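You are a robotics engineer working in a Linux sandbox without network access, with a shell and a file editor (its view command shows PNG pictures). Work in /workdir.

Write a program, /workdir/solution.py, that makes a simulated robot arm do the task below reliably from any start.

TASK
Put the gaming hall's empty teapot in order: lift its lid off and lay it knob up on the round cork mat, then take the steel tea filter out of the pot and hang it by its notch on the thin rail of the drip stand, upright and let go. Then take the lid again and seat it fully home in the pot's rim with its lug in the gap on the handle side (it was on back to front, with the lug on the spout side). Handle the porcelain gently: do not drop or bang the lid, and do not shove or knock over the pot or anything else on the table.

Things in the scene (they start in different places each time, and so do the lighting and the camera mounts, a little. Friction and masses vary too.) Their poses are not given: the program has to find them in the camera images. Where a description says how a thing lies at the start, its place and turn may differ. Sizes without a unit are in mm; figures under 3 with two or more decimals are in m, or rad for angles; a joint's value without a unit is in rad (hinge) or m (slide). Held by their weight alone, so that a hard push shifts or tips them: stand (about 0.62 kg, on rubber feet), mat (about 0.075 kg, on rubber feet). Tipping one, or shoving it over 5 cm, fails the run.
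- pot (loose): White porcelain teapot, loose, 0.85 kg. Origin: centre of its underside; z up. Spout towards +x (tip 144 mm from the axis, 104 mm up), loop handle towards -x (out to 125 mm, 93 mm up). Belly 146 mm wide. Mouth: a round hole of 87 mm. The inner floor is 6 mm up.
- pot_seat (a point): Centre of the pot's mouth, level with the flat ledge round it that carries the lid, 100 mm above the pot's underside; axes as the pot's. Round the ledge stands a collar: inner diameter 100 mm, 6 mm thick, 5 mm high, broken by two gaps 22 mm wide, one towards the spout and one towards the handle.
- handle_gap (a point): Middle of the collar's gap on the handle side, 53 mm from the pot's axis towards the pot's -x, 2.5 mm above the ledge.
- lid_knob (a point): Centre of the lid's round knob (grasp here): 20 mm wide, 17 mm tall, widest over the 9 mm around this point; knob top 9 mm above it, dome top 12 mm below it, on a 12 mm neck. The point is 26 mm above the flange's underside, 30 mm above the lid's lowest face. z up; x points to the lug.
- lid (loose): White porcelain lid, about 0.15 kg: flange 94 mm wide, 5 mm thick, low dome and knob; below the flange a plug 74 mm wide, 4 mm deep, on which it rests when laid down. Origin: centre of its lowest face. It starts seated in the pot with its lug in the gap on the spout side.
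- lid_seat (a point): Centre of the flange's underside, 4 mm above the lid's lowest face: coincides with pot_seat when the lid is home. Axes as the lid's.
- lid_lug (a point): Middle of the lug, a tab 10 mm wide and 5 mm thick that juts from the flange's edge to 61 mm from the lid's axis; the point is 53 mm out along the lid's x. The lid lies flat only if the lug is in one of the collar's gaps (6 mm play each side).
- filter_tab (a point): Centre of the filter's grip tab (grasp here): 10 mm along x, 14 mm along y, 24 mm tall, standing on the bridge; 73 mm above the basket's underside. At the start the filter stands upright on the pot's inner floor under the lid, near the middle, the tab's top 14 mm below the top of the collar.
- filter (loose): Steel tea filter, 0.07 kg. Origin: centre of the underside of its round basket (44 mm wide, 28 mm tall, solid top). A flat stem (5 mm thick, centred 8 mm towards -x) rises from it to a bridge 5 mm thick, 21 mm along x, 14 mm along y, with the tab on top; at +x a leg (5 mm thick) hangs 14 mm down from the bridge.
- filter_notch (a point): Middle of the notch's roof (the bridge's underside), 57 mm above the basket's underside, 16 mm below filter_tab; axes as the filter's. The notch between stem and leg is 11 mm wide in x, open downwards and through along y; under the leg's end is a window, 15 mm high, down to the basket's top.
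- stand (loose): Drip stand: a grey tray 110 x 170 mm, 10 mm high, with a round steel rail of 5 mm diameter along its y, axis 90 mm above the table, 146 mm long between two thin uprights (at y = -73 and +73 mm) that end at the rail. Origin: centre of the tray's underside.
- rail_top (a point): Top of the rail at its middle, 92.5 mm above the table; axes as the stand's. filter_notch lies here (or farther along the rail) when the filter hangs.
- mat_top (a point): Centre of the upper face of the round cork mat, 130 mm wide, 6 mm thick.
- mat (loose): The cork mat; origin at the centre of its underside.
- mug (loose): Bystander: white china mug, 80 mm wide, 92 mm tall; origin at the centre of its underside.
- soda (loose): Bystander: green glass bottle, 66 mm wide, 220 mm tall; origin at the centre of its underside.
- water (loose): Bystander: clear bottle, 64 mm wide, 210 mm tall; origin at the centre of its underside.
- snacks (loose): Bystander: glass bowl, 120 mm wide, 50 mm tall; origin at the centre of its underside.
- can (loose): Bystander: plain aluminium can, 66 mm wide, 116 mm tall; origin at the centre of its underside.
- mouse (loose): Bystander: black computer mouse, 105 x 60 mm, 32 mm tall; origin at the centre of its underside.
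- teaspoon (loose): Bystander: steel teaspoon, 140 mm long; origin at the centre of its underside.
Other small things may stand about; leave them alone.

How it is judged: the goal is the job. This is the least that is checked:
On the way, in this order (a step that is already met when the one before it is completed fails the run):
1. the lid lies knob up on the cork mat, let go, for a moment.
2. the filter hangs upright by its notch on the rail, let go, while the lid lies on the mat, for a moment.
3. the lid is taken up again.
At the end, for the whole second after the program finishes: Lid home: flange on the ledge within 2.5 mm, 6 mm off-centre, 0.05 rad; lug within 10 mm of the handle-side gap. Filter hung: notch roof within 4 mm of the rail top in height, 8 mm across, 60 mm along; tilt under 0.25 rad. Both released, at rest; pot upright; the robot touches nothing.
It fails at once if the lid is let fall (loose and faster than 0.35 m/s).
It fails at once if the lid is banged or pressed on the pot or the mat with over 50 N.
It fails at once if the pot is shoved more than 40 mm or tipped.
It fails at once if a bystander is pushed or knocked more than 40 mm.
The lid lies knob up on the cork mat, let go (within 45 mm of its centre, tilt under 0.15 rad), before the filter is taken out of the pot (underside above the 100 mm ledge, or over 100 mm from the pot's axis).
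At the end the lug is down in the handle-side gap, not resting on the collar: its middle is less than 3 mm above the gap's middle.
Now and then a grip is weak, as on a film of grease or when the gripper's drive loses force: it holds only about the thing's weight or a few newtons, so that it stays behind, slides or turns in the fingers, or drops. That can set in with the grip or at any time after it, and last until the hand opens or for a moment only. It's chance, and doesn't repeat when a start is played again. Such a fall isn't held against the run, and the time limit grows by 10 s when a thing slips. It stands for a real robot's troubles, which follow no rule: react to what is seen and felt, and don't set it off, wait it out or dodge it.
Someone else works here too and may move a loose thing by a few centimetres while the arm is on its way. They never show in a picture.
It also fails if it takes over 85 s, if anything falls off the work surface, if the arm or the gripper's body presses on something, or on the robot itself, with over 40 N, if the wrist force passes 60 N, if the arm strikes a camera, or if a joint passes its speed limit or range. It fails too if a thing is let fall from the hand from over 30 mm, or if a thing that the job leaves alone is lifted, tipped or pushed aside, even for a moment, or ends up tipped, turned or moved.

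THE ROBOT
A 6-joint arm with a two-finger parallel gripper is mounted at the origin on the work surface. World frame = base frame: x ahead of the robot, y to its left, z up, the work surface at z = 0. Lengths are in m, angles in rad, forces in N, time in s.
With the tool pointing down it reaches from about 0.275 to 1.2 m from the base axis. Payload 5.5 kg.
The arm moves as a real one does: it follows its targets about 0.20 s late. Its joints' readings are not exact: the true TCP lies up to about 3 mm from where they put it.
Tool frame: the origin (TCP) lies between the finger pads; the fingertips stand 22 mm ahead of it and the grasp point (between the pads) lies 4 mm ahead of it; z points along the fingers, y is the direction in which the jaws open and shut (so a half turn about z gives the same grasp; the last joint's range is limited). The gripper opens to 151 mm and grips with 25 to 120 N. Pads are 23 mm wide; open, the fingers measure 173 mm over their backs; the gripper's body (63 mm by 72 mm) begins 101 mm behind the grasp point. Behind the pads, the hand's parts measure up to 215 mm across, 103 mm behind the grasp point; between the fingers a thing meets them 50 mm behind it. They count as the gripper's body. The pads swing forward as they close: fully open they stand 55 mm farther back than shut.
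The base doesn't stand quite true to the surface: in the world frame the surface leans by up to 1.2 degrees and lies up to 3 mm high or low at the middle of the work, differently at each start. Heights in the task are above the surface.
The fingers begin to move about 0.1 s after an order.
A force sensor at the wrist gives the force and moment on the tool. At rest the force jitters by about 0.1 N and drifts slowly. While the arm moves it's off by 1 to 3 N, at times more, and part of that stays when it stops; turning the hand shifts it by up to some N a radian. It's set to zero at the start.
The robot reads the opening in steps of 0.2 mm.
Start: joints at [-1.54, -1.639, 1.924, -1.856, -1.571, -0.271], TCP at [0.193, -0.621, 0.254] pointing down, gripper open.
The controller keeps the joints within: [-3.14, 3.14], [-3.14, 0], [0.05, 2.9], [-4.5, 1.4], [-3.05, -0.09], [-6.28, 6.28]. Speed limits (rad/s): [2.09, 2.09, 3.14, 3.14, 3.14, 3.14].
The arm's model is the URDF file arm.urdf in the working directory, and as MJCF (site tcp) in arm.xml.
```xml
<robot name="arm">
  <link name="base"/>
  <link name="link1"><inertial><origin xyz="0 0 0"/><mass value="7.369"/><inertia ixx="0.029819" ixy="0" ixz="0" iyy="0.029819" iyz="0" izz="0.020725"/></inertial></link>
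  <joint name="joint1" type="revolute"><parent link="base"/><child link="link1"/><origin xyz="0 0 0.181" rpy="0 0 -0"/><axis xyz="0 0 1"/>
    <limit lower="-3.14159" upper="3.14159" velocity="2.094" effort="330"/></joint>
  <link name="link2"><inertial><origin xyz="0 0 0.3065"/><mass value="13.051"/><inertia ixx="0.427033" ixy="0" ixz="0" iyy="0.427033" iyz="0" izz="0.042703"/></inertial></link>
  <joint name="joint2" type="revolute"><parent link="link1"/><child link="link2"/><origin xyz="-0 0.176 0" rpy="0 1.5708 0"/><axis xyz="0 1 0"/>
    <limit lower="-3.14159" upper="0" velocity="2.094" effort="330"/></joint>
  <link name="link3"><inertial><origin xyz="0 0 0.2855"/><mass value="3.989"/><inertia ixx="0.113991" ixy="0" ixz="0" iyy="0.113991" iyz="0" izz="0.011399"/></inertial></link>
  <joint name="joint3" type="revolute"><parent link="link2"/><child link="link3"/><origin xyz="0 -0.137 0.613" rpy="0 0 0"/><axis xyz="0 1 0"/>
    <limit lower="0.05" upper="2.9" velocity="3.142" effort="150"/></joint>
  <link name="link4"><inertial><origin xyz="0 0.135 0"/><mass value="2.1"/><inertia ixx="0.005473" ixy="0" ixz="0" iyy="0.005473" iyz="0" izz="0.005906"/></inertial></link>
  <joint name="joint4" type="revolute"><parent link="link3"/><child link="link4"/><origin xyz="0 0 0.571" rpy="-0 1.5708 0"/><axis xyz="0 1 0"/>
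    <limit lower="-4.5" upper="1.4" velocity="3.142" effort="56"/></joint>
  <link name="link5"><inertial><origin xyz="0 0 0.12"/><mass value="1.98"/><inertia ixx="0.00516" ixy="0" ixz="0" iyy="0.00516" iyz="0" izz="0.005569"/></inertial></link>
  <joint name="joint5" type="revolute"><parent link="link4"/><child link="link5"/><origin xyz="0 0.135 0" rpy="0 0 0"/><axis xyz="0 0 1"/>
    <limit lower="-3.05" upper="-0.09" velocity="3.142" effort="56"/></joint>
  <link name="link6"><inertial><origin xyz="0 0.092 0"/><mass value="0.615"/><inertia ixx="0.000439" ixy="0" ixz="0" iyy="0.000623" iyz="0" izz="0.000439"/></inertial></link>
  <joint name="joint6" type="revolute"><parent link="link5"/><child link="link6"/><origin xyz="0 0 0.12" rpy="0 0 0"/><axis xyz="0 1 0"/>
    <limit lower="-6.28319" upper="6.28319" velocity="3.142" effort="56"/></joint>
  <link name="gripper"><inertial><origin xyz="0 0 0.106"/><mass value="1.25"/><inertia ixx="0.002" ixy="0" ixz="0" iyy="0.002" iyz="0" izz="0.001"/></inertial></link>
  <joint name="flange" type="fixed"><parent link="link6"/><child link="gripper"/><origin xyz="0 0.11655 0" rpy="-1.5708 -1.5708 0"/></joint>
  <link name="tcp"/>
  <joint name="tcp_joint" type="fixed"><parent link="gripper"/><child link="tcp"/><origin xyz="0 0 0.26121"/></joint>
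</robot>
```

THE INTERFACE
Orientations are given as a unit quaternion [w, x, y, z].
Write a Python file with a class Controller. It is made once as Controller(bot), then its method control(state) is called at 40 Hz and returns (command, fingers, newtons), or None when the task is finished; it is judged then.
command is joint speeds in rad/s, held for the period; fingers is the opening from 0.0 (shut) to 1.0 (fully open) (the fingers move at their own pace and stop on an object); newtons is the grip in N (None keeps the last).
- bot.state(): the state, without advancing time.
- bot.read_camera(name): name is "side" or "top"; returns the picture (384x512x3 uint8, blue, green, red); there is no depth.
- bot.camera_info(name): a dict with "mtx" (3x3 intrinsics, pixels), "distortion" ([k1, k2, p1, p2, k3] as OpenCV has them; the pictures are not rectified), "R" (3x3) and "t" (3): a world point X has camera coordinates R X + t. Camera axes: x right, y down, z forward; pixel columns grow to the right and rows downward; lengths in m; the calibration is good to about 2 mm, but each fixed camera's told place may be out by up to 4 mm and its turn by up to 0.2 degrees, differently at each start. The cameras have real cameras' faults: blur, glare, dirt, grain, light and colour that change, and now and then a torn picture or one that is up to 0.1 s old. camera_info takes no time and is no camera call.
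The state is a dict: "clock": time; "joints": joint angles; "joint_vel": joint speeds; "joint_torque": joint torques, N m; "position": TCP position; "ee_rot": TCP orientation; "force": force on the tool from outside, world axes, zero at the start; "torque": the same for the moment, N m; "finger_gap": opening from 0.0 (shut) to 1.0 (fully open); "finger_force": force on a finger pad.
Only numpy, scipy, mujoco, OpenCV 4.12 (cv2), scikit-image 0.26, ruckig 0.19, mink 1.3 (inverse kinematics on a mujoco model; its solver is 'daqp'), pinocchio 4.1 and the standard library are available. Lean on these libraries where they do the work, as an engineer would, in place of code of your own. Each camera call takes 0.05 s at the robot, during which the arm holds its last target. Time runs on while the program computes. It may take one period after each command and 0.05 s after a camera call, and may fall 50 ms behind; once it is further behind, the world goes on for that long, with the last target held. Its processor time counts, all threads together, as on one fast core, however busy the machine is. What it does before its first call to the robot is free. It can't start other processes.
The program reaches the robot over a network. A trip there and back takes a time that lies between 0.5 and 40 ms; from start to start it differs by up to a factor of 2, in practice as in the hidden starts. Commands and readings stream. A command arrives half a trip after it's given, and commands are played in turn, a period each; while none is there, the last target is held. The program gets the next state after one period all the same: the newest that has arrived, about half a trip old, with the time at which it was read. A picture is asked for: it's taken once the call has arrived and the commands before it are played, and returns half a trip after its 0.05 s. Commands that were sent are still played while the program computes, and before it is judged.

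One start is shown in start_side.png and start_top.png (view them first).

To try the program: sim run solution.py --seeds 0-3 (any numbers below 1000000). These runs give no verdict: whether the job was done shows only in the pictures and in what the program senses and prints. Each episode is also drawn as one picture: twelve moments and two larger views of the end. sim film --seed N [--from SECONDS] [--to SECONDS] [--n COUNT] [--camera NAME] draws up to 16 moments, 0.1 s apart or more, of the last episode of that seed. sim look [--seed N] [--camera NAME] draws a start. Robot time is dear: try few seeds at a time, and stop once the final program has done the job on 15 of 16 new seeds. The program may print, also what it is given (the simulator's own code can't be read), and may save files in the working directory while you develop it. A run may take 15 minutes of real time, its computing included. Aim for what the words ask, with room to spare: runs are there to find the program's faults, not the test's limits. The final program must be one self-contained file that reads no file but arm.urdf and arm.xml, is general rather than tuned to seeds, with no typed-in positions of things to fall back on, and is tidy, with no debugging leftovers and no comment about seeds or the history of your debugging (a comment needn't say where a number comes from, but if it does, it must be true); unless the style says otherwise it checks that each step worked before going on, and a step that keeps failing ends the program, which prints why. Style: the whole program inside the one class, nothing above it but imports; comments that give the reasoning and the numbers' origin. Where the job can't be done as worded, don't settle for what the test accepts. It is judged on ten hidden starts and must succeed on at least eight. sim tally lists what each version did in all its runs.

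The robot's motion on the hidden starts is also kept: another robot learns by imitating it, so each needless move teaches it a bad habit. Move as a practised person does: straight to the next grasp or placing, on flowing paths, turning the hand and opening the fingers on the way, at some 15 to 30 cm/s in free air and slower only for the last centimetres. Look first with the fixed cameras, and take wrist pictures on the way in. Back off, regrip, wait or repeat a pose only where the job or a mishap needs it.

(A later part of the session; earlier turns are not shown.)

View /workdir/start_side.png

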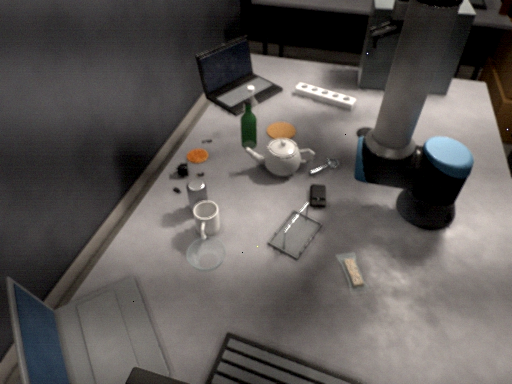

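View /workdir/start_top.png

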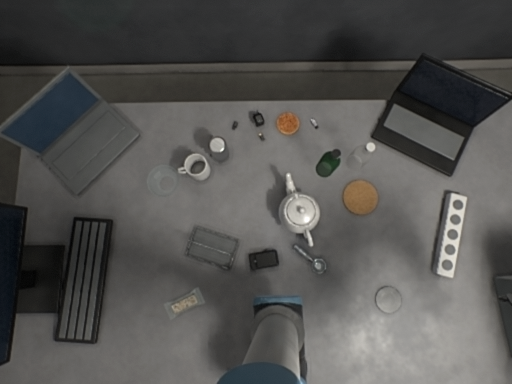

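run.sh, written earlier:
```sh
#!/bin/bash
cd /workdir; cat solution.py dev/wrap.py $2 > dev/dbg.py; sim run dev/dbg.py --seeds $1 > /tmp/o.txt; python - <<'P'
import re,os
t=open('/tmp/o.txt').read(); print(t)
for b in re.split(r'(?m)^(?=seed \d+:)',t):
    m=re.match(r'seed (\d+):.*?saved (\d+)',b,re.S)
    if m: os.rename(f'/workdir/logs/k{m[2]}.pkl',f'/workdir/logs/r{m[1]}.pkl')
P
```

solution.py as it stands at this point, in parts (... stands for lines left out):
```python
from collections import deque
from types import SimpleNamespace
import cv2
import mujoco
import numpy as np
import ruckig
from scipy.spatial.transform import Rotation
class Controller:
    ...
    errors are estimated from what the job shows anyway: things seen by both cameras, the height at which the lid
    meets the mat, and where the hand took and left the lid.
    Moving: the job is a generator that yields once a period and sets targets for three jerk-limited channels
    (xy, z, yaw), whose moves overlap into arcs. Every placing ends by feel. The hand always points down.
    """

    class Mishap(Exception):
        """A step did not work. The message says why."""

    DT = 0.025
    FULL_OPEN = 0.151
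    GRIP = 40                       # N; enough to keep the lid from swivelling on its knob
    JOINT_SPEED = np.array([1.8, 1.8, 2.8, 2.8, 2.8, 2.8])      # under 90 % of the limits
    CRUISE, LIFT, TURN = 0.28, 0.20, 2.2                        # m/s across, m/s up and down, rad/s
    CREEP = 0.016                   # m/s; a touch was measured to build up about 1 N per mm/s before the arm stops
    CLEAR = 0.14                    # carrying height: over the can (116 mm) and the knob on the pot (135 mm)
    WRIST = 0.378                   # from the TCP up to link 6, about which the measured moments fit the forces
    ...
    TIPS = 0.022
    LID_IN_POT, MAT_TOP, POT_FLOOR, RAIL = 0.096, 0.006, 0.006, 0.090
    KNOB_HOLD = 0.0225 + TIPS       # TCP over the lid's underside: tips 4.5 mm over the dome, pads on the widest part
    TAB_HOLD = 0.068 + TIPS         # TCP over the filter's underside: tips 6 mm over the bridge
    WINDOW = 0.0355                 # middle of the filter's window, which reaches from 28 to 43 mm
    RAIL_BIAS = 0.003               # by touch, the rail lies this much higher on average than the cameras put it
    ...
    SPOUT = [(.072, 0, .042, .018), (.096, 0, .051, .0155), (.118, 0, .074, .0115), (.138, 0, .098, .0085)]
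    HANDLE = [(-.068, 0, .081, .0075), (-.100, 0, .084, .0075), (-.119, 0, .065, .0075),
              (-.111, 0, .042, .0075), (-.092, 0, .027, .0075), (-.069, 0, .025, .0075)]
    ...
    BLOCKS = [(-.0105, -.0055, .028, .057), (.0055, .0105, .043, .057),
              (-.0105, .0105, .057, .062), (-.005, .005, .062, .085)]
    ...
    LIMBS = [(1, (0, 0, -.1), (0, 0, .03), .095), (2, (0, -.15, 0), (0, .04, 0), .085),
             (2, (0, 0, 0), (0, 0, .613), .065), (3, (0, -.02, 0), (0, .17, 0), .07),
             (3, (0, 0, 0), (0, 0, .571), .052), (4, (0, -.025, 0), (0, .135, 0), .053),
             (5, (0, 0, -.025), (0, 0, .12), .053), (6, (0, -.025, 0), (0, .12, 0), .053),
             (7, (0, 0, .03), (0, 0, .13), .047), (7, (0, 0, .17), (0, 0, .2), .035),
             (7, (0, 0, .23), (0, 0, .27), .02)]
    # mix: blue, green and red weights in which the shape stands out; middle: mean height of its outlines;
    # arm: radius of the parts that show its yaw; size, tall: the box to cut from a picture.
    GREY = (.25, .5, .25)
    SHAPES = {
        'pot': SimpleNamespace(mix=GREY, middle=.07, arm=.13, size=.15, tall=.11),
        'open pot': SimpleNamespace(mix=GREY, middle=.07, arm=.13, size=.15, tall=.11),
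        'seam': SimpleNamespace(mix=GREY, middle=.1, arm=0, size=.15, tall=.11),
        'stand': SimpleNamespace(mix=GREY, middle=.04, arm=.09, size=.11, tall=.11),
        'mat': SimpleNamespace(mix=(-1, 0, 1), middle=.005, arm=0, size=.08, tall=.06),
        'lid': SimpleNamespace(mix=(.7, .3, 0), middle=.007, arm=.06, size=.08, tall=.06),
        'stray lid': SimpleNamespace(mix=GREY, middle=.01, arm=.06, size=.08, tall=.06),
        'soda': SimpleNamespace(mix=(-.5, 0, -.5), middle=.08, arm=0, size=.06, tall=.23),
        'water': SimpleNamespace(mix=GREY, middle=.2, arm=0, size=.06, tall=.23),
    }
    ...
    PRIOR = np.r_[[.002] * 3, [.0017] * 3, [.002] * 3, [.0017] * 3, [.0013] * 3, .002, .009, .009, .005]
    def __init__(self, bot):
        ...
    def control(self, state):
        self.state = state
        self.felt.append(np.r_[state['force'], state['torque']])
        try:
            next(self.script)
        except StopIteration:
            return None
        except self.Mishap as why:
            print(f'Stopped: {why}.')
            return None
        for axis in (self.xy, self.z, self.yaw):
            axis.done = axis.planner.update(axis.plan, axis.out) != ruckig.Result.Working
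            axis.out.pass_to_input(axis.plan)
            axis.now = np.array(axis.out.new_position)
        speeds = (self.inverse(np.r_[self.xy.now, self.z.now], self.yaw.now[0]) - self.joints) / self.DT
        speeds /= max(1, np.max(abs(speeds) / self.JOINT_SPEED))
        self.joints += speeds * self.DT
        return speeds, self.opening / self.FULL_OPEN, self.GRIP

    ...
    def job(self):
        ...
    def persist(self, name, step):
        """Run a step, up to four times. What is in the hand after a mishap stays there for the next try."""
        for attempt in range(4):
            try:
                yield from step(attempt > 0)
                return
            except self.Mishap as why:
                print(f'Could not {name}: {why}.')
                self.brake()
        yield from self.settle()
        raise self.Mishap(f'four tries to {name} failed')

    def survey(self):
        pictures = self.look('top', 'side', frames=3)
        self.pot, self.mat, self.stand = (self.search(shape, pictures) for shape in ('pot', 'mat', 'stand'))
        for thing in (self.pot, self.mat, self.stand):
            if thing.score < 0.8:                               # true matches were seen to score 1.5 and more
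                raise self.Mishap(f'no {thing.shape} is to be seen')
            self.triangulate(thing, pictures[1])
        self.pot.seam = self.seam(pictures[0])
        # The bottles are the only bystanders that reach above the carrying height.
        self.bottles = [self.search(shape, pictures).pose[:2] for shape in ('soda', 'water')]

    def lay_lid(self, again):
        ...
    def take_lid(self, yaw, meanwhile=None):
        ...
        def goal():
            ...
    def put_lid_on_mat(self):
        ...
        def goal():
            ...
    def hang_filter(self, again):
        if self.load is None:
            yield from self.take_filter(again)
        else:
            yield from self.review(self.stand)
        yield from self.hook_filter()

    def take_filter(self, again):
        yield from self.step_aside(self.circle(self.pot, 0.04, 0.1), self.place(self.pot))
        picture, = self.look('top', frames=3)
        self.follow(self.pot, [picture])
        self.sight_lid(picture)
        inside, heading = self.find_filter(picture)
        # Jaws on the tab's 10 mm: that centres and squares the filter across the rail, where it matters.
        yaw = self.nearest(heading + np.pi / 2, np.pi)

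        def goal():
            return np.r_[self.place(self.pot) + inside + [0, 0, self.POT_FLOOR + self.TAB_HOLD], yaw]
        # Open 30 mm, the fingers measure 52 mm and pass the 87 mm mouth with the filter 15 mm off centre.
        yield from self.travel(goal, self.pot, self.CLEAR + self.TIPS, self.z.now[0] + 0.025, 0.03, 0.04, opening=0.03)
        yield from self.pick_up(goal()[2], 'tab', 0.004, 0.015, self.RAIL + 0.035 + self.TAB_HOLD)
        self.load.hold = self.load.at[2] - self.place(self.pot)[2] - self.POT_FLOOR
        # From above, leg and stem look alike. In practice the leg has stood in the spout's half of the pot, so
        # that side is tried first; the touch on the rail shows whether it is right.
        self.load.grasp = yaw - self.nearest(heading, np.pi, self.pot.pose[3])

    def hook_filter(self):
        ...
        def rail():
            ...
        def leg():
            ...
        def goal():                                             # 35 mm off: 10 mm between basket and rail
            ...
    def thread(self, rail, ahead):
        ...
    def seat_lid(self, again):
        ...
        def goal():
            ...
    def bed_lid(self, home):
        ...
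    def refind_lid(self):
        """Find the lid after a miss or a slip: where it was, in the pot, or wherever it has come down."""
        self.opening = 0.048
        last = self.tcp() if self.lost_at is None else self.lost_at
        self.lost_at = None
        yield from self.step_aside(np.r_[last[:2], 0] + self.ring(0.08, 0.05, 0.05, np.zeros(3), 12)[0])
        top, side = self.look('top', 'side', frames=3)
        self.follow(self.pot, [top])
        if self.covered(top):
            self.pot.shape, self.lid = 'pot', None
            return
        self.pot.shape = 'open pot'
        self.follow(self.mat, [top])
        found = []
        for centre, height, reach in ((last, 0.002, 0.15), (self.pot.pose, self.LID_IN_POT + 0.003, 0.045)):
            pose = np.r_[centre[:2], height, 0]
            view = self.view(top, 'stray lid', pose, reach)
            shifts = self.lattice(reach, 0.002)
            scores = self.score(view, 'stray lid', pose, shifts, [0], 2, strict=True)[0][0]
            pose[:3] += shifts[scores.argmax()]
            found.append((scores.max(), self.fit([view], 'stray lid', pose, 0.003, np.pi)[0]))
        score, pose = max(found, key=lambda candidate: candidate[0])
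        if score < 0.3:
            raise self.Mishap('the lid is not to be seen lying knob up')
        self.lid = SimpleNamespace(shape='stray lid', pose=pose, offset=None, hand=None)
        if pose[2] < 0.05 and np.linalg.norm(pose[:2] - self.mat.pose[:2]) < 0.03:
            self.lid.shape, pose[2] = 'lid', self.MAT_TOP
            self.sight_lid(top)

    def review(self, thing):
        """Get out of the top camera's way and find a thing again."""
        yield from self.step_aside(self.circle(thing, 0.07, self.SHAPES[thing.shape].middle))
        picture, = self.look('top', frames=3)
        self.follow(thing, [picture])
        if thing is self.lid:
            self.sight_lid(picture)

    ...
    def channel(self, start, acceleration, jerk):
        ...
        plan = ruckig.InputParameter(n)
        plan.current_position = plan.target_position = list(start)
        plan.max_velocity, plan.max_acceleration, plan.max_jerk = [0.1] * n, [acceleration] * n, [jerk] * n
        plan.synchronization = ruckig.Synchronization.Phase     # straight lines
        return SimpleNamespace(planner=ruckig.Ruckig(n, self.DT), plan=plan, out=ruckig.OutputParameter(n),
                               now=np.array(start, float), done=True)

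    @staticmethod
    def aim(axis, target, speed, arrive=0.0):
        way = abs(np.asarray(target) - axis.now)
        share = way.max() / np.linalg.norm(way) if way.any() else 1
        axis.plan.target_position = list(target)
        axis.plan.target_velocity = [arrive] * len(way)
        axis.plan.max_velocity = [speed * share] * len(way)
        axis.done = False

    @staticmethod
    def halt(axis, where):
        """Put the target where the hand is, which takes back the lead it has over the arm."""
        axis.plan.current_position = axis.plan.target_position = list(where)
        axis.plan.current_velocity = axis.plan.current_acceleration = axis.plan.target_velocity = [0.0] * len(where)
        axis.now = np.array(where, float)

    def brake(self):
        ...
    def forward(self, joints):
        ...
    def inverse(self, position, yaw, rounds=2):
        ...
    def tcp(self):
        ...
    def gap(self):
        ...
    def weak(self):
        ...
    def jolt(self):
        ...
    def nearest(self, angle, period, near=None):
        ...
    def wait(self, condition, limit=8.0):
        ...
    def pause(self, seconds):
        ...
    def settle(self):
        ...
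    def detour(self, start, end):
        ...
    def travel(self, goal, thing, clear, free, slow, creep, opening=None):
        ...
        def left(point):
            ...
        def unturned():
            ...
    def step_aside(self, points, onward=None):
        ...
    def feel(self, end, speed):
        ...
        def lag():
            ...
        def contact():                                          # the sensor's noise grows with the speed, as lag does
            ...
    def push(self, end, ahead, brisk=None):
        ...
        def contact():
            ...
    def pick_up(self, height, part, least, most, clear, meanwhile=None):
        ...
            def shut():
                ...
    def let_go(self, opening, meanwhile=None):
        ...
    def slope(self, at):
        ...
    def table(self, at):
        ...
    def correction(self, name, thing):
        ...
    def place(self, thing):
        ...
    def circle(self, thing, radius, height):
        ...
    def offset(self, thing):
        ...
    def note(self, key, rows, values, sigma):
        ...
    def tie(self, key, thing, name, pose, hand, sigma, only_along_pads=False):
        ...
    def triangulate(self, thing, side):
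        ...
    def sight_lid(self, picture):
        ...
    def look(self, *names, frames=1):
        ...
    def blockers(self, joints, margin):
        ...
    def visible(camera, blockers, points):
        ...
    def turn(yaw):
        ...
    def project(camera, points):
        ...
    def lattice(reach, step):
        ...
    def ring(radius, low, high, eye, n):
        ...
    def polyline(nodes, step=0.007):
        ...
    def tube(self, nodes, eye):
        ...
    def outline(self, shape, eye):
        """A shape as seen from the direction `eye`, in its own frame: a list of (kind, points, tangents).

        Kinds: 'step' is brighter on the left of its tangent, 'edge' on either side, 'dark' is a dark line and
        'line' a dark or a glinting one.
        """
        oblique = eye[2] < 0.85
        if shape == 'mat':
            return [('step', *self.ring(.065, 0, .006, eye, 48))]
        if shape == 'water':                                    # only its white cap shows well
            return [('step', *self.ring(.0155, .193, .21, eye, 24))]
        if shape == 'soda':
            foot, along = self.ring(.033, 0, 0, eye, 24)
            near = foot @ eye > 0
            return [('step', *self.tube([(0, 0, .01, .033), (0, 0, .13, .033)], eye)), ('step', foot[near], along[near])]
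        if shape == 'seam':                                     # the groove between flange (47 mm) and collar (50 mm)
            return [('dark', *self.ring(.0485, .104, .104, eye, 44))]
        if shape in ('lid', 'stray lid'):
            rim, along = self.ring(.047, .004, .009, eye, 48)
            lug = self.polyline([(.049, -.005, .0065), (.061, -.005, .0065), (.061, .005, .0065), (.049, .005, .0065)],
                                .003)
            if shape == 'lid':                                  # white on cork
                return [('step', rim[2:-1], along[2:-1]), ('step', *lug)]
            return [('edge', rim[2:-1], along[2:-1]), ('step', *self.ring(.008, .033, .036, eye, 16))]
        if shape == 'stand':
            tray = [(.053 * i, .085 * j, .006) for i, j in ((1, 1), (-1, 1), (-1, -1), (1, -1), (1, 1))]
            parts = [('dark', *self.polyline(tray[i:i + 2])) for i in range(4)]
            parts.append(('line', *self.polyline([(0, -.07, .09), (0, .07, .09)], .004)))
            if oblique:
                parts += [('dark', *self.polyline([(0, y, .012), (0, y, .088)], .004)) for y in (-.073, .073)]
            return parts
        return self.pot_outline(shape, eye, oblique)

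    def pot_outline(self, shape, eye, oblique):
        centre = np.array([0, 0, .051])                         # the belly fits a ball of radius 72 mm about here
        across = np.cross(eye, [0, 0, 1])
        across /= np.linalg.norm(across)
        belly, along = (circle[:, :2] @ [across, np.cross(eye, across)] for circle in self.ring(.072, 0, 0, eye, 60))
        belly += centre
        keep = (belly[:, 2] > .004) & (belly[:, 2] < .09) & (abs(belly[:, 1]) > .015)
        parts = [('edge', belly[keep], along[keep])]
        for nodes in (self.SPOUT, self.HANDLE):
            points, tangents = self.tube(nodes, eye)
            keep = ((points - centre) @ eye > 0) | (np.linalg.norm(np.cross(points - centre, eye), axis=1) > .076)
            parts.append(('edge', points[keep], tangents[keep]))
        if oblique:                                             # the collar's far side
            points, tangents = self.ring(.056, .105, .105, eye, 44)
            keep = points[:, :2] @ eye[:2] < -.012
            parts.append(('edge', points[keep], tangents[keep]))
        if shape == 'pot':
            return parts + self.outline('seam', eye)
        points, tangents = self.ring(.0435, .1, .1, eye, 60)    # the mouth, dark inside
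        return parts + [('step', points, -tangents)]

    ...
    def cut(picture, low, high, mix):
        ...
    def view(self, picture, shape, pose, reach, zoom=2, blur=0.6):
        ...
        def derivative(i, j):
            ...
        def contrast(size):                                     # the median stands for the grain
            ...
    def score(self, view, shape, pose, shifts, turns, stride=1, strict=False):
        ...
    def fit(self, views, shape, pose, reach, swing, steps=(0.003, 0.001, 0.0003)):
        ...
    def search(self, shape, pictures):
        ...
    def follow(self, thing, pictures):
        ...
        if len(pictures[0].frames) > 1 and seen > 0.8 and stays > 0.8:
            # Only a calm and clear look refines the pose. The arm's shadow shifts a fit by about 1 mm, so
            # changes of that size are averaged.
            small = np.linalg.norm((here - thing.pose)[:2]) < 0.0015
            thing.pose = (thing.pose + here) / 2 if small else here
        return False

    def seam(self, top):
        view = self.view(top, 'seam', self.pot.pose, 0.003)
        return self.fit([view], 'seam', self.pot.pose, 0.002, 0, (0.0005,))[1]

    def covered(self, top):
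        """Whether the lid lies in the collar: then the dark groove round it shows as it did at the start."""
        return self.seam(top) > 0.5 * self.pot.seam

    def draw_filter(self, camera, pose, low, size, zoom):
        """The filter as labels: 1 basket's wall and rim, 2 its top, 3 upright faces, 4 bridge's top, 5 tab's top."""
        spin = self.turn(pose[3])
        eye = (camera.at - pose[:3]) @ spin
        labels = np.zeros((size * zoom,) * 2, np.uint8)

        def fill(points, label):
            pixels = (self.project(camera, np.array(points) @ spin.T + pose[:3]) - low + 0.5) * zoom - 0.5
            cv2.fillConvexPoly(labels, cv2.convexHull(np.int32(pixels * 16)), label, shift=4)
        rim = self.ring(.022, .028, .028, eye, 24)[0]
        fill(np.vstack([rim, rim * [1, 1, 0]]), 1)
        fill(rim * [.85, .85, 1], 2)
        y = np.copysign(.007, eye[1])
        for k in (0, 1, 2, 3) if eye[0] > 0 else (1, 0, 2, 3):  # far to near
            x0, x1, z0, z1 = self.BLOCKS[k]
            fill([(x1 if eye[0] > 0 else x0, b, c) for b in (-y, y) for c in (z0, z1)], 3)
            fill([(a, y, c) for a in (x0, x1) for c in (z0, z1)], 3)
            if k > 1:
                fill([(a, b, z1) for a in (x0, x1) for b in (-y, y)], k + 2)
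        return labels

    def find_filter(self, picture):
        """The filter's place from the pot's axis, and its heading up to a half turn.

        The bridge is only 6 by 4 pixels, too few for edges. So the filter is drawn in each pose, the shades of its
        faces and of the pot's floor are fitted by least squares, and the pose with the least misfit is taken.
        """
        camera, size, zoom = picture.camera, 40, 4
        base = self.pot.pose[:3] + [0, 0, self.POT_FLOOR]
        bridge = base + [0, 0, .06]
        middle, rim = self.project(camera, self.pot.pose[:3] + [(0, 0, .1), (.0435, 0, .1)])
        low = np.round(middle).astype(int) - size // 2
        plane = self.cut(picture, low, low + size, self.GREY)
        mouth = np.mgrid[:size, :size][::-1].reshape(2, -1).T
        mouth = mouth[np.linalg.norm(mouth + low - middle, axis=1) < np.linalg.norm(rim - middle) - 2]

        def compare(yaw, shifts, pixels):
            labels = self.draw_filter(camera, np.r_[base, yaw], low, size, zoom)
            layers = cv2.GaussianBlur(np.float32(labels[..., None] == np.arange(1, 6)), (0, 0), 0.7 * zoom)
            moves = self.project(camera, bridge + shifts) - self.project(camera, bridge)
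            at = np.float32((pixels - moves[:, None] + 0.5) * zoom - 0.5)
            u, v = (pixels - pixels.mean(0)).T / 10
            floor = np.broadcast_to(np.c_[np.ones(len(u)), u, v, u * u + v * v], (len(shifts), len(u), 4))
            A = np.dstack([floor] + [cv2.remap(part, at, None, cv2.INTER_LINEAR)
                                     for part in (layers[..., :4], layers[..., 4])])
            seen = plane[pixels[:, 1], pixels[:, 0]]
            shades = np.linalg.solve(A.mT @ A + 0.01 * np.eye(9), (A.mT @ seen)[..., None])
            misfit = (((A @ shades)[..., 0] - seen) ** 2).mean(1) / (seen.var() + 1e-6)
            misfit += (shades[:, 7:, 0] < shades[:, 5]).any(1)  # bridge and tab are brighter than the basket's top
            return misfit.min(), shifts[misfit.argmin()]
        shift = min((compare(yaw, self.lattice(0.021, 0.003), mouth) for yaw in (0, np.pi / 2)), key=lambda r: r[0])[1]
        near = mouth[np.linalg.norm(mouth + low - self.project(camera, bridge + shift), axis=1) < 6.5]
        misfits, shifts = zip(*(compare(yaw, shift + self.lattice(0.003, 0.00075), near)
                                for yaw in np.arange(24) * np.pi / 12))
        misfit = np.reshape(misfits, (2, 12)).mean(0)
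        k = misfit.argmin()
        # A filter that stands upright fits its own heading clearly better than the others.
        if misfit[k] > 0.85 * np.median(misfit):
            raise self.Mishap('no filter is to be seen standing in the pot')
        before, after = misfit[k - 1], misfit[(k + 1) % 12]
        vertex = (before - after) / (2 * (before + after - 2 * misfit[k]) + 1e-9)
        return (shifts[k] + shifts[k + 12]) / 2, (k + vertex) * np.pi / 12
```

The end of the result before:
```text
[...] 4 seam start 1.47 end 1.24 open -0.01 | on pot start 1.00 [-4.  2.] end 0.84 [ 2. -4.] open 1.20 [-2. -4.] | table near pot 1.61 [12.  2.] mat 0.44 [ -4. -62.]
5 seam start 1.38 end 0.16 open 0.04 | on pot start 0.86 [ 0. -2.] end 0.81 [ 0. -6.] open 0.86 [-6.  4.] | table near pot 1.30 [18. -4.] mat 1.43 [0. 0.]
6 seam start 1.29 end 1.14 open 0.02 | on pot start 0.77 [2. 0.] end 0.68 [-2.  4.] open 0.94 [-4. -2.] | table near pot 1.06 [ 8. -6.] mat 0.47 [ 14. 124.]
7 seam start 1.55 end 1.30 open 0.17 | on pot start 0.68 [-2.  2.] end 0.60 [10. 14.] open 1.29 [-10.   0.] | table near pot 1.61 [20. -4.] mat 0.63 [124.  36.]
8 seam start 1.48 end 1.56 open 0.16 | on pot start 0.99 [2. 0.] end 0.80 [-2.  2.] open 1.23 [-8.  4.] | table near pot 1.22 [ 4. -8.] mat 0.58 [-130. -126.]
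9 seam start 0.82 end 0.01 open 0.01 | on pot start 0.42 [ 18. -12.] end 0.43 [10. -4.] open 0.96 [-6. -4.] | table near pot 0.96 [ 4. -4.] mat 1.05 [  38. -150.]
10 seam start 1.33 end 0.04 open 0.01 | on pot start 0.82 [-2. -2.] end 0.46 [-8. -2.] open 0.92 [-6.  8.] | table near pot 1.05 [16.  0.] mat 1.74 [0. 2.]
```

```bash
cd /workdir; python - <<'E'
s=open('solution.py').read()
def rep(a,b):
    global s
    assert s.count(a)==1,a
    s=s.replace(a,b)
def between(a,b,new):
    global s
    i=s.index(a); j=s.index(b,i); s=s[:i]+new+s[j:]
rep('''        """A step did not work. The message says why."""
''','''        """A step did not work and may be tried again. The message says why."""

    class Hopeless(Exception):
        """The job cannot go on. The message says why."""
''')
rep("        except self.Mishap as why:\n            print(f'Stopped","        except self.Hopeless as why:\n            print(f'Stopped")
rep("raise self.Mishap(f'four tries","raise self.Hopeless(f'four tries")
rep("raise self.Mishap(f'no {thing.shape} is","raise self.Hopeless(f'no {thing.shape} is")
rep("""        # A filter that stands upright fits its own heading clearly better than the others.
        if misfit[k] > 0.85 * np.median(misfit):
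            raise self.Mishap('no filter is to be seen standing in the pot')
""","")
rep("yield from self.take_filter(again)","yield from self.take_filter()")
rep("""    def take_filter(self, again):
""","""    def take_filter(self):
        lost_at, self.lost_at = self.lost_at, None
        if lost_at is not None and np.linalg.norm((lost_at - self.place(self.pot))[:2]) > 0.05:
            yield from self.settle()
            raise self.Hopeless('the filter has fallen outside the pot, and I cannot stand it up again')
""")
rep("""        'stand': Simple""","""        'mouth': SimpleNamespace(mix=GREY, middle=.1, arm=0, size=.15, tall=.11),
        'stand': Simple""")
rep("""        if shape in ('lid', 'stray lid'):""","""        if shape == 'mouth':                                    # dark inside
            points, tangents = self.ring(.0435, .1, .1, eye, 60)
            return [('step', points, -tangents)]
        if shape in ('lid', 'stray lid'):""")
between("        if shape == 'pot':\n            return parts +","    @staticmethod\n    def cut","""        return parts + self.outline('seam' if shape == 'pot' else 'mouth', eye)

""")
between("    def seam(self, top):","    def draw_filter",'''    def shows(self, shape, top):
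        """The score of the pot's 'seam' or 'mouth' alone."""
        return self.fit([self.view(top, shape, self.pot.pose, 0.003)], shape, self.pot.pose, 0.002, 0, (0.0005,))[1]

    def covered(self, top):
        """Whether the lid lies in the collar. The groove then scores about as at the start, else under a fifth."""
        return self.shows('seam', top) > 0.5 * self.pot.seam

''')
rep("self.pot.seam = self.seam(pictures[0])","self.pot.seam = self.shows('seam', pictures[0])")
between("        top, side = self.look('top', 'side', frames=3)\n        self.follow(self.pot","    def review(",'''        top, = self.look('top', frames=3)
        self.follow(self.pot, [top])
        if self.covered(top):
            self.pot.shape, self.lid = 'pot', None
            return
        self.pot.shape = 'open pot'
        self.follow(self.mat, [top])
        # It cannot be on the pot if the whole mouth shows, nor on the table within 0.1 m of the pot's axis.
        on_pot = np.linalg.norm(last[:2] - self.pot.pose[:2]) < 0.1 and self.shows('mouth', top) < 1.2
        pose = np.r_[self.pot.pose[:2], self.LID_IN_POT + 0.003, 0] if on_pot else np.r_[last[:2], 0.002, 0]
        reach = 0.04 if on_pot else 0.15
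        view, shifts = self.view(top, 'stray lid', pose, reach), self.lattice(reach, 0.002)
        if not on_pot:
            shifts = shifts[np.linalg.norm((pose[:3] + shifts - self.pot.pose[:3])[:, :2], axis=1) > 0.1]
        scores = self.score(view, 'stray lid', pose, shifts, [0], strict=True)[0][0]
        pose[:3] += shifts[scores.argmax()]
        self.lid = SimpleNamespace(shape='stray lid', pose=pose, offset=None, hand=None)
        if not self.visible(top.camera, top.blockers, self.circle(self.lid, 0.062, 0.01)).all():
            yield from self.step_aside(self.circle(self.lid, 0.07, 0.01))
            view = self.view(self.look('top', frames=3)[0], 'stray lid', pose, reach)
        pose, score, _ = self.fit([view], 'stray lid', pose, 0.003, 0)
        if score < 0.4:
            self.lost_at = last
            raise self.Mishap('the lid is not to be seen lying knob up')
        if np.linalg.norm(pose[:2] - self.mat.pose[:2]) < 0.045:
            pose[2] = self.MAT_TOP
        self.lid.pose = self.fit([view], 'stray lid', pose, 0.002, np.pi, (0.001, 0.0003))[0]

''')
rep("""            return [('edge', rim[2:-1], along[2:-1]), ('step', *self.ring(.008, .033, .036, eye, 16))]""",
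"""            # Elsewhere it may be darker than the ground, and only its bright knob tells it from other discs.
            return [('edge', np.vstack([rim[2:-1], lug[0]]), np.vstack([along[2:-1], lug[1]])),
                    ('step', *self.ring(.008, .033, .036, eye, 16))]""")
open('solution.py','w').write(s)
w=open('dev/wrap.py').read()
w+='''
    def _t(s): return '%.1f'%s.state['clock']
    def feel(s,end,v):
        z0=s.z.now[0]; r=yield from super().feel(end,v)
        if r is not None: print(s._t(),s._last,'touch: from start %.1f, before end %.1f'%((r-z0)*1e3,(r-end)*1e3),'slid' if s.load and s.load.slid else '')
        return r
    def push(s,end,ahead,brisk=None):
        r=yield from super().push(end,ahead,brisk)
        print(s._t(),'push',ahead.round(2),None if r is None else '%.1f'%(((r-end)@ahead+(.014 if brisk is not None else 0))*1e3)); return r
    def follow(s,thing,pics):
        p=thing.pose.copy(); r=super().follow(thing,pics)
        if r or abs(p-thing.pose)[:2].max()>.002: print(s._t(),'follow',thing.shape,r,((thing.pose-p)*1e3).round(1))
        return r
    def shows(s,shape,top):
        r=super().shows(shape,top)
        if s.state['clock']>2: print(s._t(),shape,round(r,2),round(s.pot.seam,2))
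        return r
    def refind_lid(s):
        yield from super().refind_lid(); print(s._t(),'refound',s.lid and s.lid.pose.round(3))
    def pick_up(s,*a):
        yield from super().pick_up(*a)
        if a[1]=='tab': print(s._t(),'tab %.1f'%(s.load.width*1e3))
    def hook_filter(s):
        print('filter rel pot %.0f'%np.degrees(s.nearest(s.yaw.now[0]-s.load.grasp-s.pot.pose[3],2*np.pi,0))); yield from super().hook_filter()
    def let_go(s,*a):
        if 'pick_up' in s._last: print(s._t(),'regrip',s._last)
        yield from super().let_go(*a)
'''
open('dev/wrap.py','w').write(w)
E
dev/run.sh 4,5,11-16 | grep -v "printed\|saved\|drawn"
```

```text
seed 4: ran (34.11 s, 0.8 s of it while the program computed)
  peaks (forces smoothed over 0.04 s; joint_speed as a share of its limit): {'wrist_N': 17.62, 'joint_speed': 0.62}
    9.2 lay_lid.put_lid_on_mat.feel.feel touch: from start -13.4, before end 16.5 
    13.5 regrip hang_filter.take_filter.pick_up.pick_up.feel.feel
    14.4 tab 7.0
    filter rel pot -2
    19.7 push [ 0.99 -0.11  0.  ] 5.0
    21.1 hang_filter.hook_filter.hook_filter.feel.feel touch: from start -19.2, before end 10.8 
    29.4 seat_lid.bed_lid.feel.feel touch: from start -5.8, before end 17.0 
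    30.4 push [0.97 0.24 0.  ] None
    31.0 seat_lid.bed_lid.feel.feel touch: from start -5.9, before end 12.3 
    32.5 seam 1.27 1.47
seed 5: ran (31.93 s, 0.79 s of it while the program computed)
  peaks (forces smoothed over 0.04 s; joint_speed as a share of its limit): {'wrist_N': 19.84, 'joint_speed': 0.66}
    5.8 regrip lay_lid.take_lid.pick_up.pick_up.feel.feel
    10.2 lay_lid.put_lid_on_mat.feel.feel touch: from start -12.2, before end 17.6 
    14.5 regrip hang_filter.take_filter.pick_up.pick_up.feel.feel
    15.3 tab 6.5
    filter rel pot 14
    20.0 push [ 0.99 -0.13  0.  ] 2.6
    21.5 hang_filter.hook_filter.hook_filter.feel.feel touch: from start -20.6, before end 9.4 
    28.2 seat_lid.bed_lid.feel.feel touch: from start -6.2, before end 16.5 
    28.8 seat_lid.bed_lid.feel.feel touch: from start -4.3, before end 12.3 
    30.4 seam 1.19 1.38
seed 11: ran (32.55 s, 0.77 s of it while the program computed)
  peaks (forces smoothed over 0.04 s; joint_speed as a share of its limit): {'wrist_N': 36.69, 'joint_speed': 0.83}
    9.1 lay_lid.put_lid_on_mat.feel.feel touch: from start -16.3, before end 13.6 
    13.8 tab 6.3
    filter rel pot -1
    17.9 push [0.97 0.26 0.  ] 1.0
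    19.4 hang_filter.hook_filter.hook_filter.feel.feel touch: from start -21.2, before end 8.8 
    24.8 seat_lid.take_lid.pick_up.pick_up.pause touch: from start 4.4, before end 7.0 
    24.8 regrip seat_lid.take_lid.pick_up.pick_up.pause
    29.5 seat_lid.bed_lid.feel.feel touch: from start -9.9, before end 12.9 
    31.0 seam 0.83 1.64
seed 12: ran (33.01 s, 0.8 s of it while the program computed)
  peaks (forces smoothed over 0.04 s; joint_speed as a share of its limit): {'wrist_N': 19.69, 'joint_speed': 0.86}
    9.3 lay_lid.put_lid_on_mat.feel.feel touch: from start -13.5, before end 16.4 
    13.6 tab 6.8
    filter rel pot 5
    17.4 push [ 1.   -0.05  0.  ] -22.9
    19.9 push [ 1.   -0.05  0.  ] 5.7
    21.3 hang_filter.hook_filter.hook_filter.feel.feel touch: from start -18.1, before end 11.9 
    29.9 seat_lid.bed_lid.feel.feel touch: from start -10.3, before end 12.7 
    31.4 seam 1.42 1.56
seed 13: ran (31.02 s, 0.78 s of it while the program computed)
  peaks (forces smoothed over 0.04 s; joint_speed as a share of its limit): {'wrist_N': 20.62, 'joint_speed': 0.88}; upsets: ['mat was moved 32 mm at 2.4 s']
    7.2 follow mat True [-17.6 -25.    0.    0. ]
    9.1 lay_lid.put_lid_on_mat.feel.feel touch: from start -11.9, before end 18.1 
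    13.2 tab 6.5
    filter rel pot 42
    18.6 push [ 1.   -0.07  0.  ] 5.5
    20.0 hang_filter.hook_filter.hook_filter.feel.feel touch: from start -16.1, before end 13.9 
    28.0 seat_lid.bed_lid.feel.feel touch: from start -10.3, before end 12.3 
    29.5 seam 1.09 1.34
seed 14: ran (31.57 s, 0.72 s of it while the program computed)
  peaks (forces smoothed over 0.04 s; joint_speed as a share of its limit): {'wrist_N': 16.93, 'joint_speed': 0.56}
    9.1 lay_lid.put_lid_on_mat.feel.feel touch: from start -15.9, before end 14.0 
    13.6 tab 6.6
    filter rel pot -60
    18.0 push [1.   0.01 0.  ] 1.4
    19.6 hang_filter.hook_filter.hook_filter.feel.feel touch: from start -20.7, before end 9.3 
    28.4 seat_lid.bed_lid.feel.feel touch: from start -9.9, before end 12.9 
    30.0 seam 1.51 1.7
seed 15: ran (32.04 s, 0.76 s of it while the program computed)
  peaks (forces smoothed over 0.04 s; joint_speed as a share of its limit): {'wrist_N': 31.78, 'joint_speed': 0.53}
    8.8 lay_lid.put_lid_on_mat.feel.feel touch: from start -13.0, before end 16.9 
    13.1 tab 6.3
    filter rel pot 48
    17.6 push [0.94 0.35 0.  ] 2.2
    19.3 hang_filter.hook_filter.hook_filter.feel.feel touch: from start -22.7, before end 7.3 
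    27.4 seat_lid.bed_lid.feel.feel touch: from start -8.2, before end 14.7 
    28.5 push [ 0.06 -1.    0.  ] None
    28.9 seat_lid.bed_lid.feel.feel touch: from start -4.0, before end 11.9 
    30.5 seam 1.41 1.51
seed 16: ran (30.07 s, 0.73 s of it while the program computed)
  peaks (forces smoothed over 0.04 s; joint_speed as a share of its limit): {'wrist_N': 21.23, 'joint_speed': 0.85}; upsets: ['mat was moved 20 mm at 2.5 s']
    7.2 follow mat True [19.3 -3.7  0.   0. ]
    9.1 lay_lid.put_lid_on_mat.feel.feel touch: from start -12.3, before end 17.4 
    12.8 tab 6.8
    filter rel pot 28
    18.1 push [0.91 0.42 0.  ] 7.3
    19.7 hang_filter.hook_filter.hook_filter.feel.feel touch: from start -22.1, before end 7.9 
    26.9 seat_lid.bed_lid.feel.feel touch: from start -10.7, before end 12.1 
    28.5 seam 1.17 1.37
8 run
```

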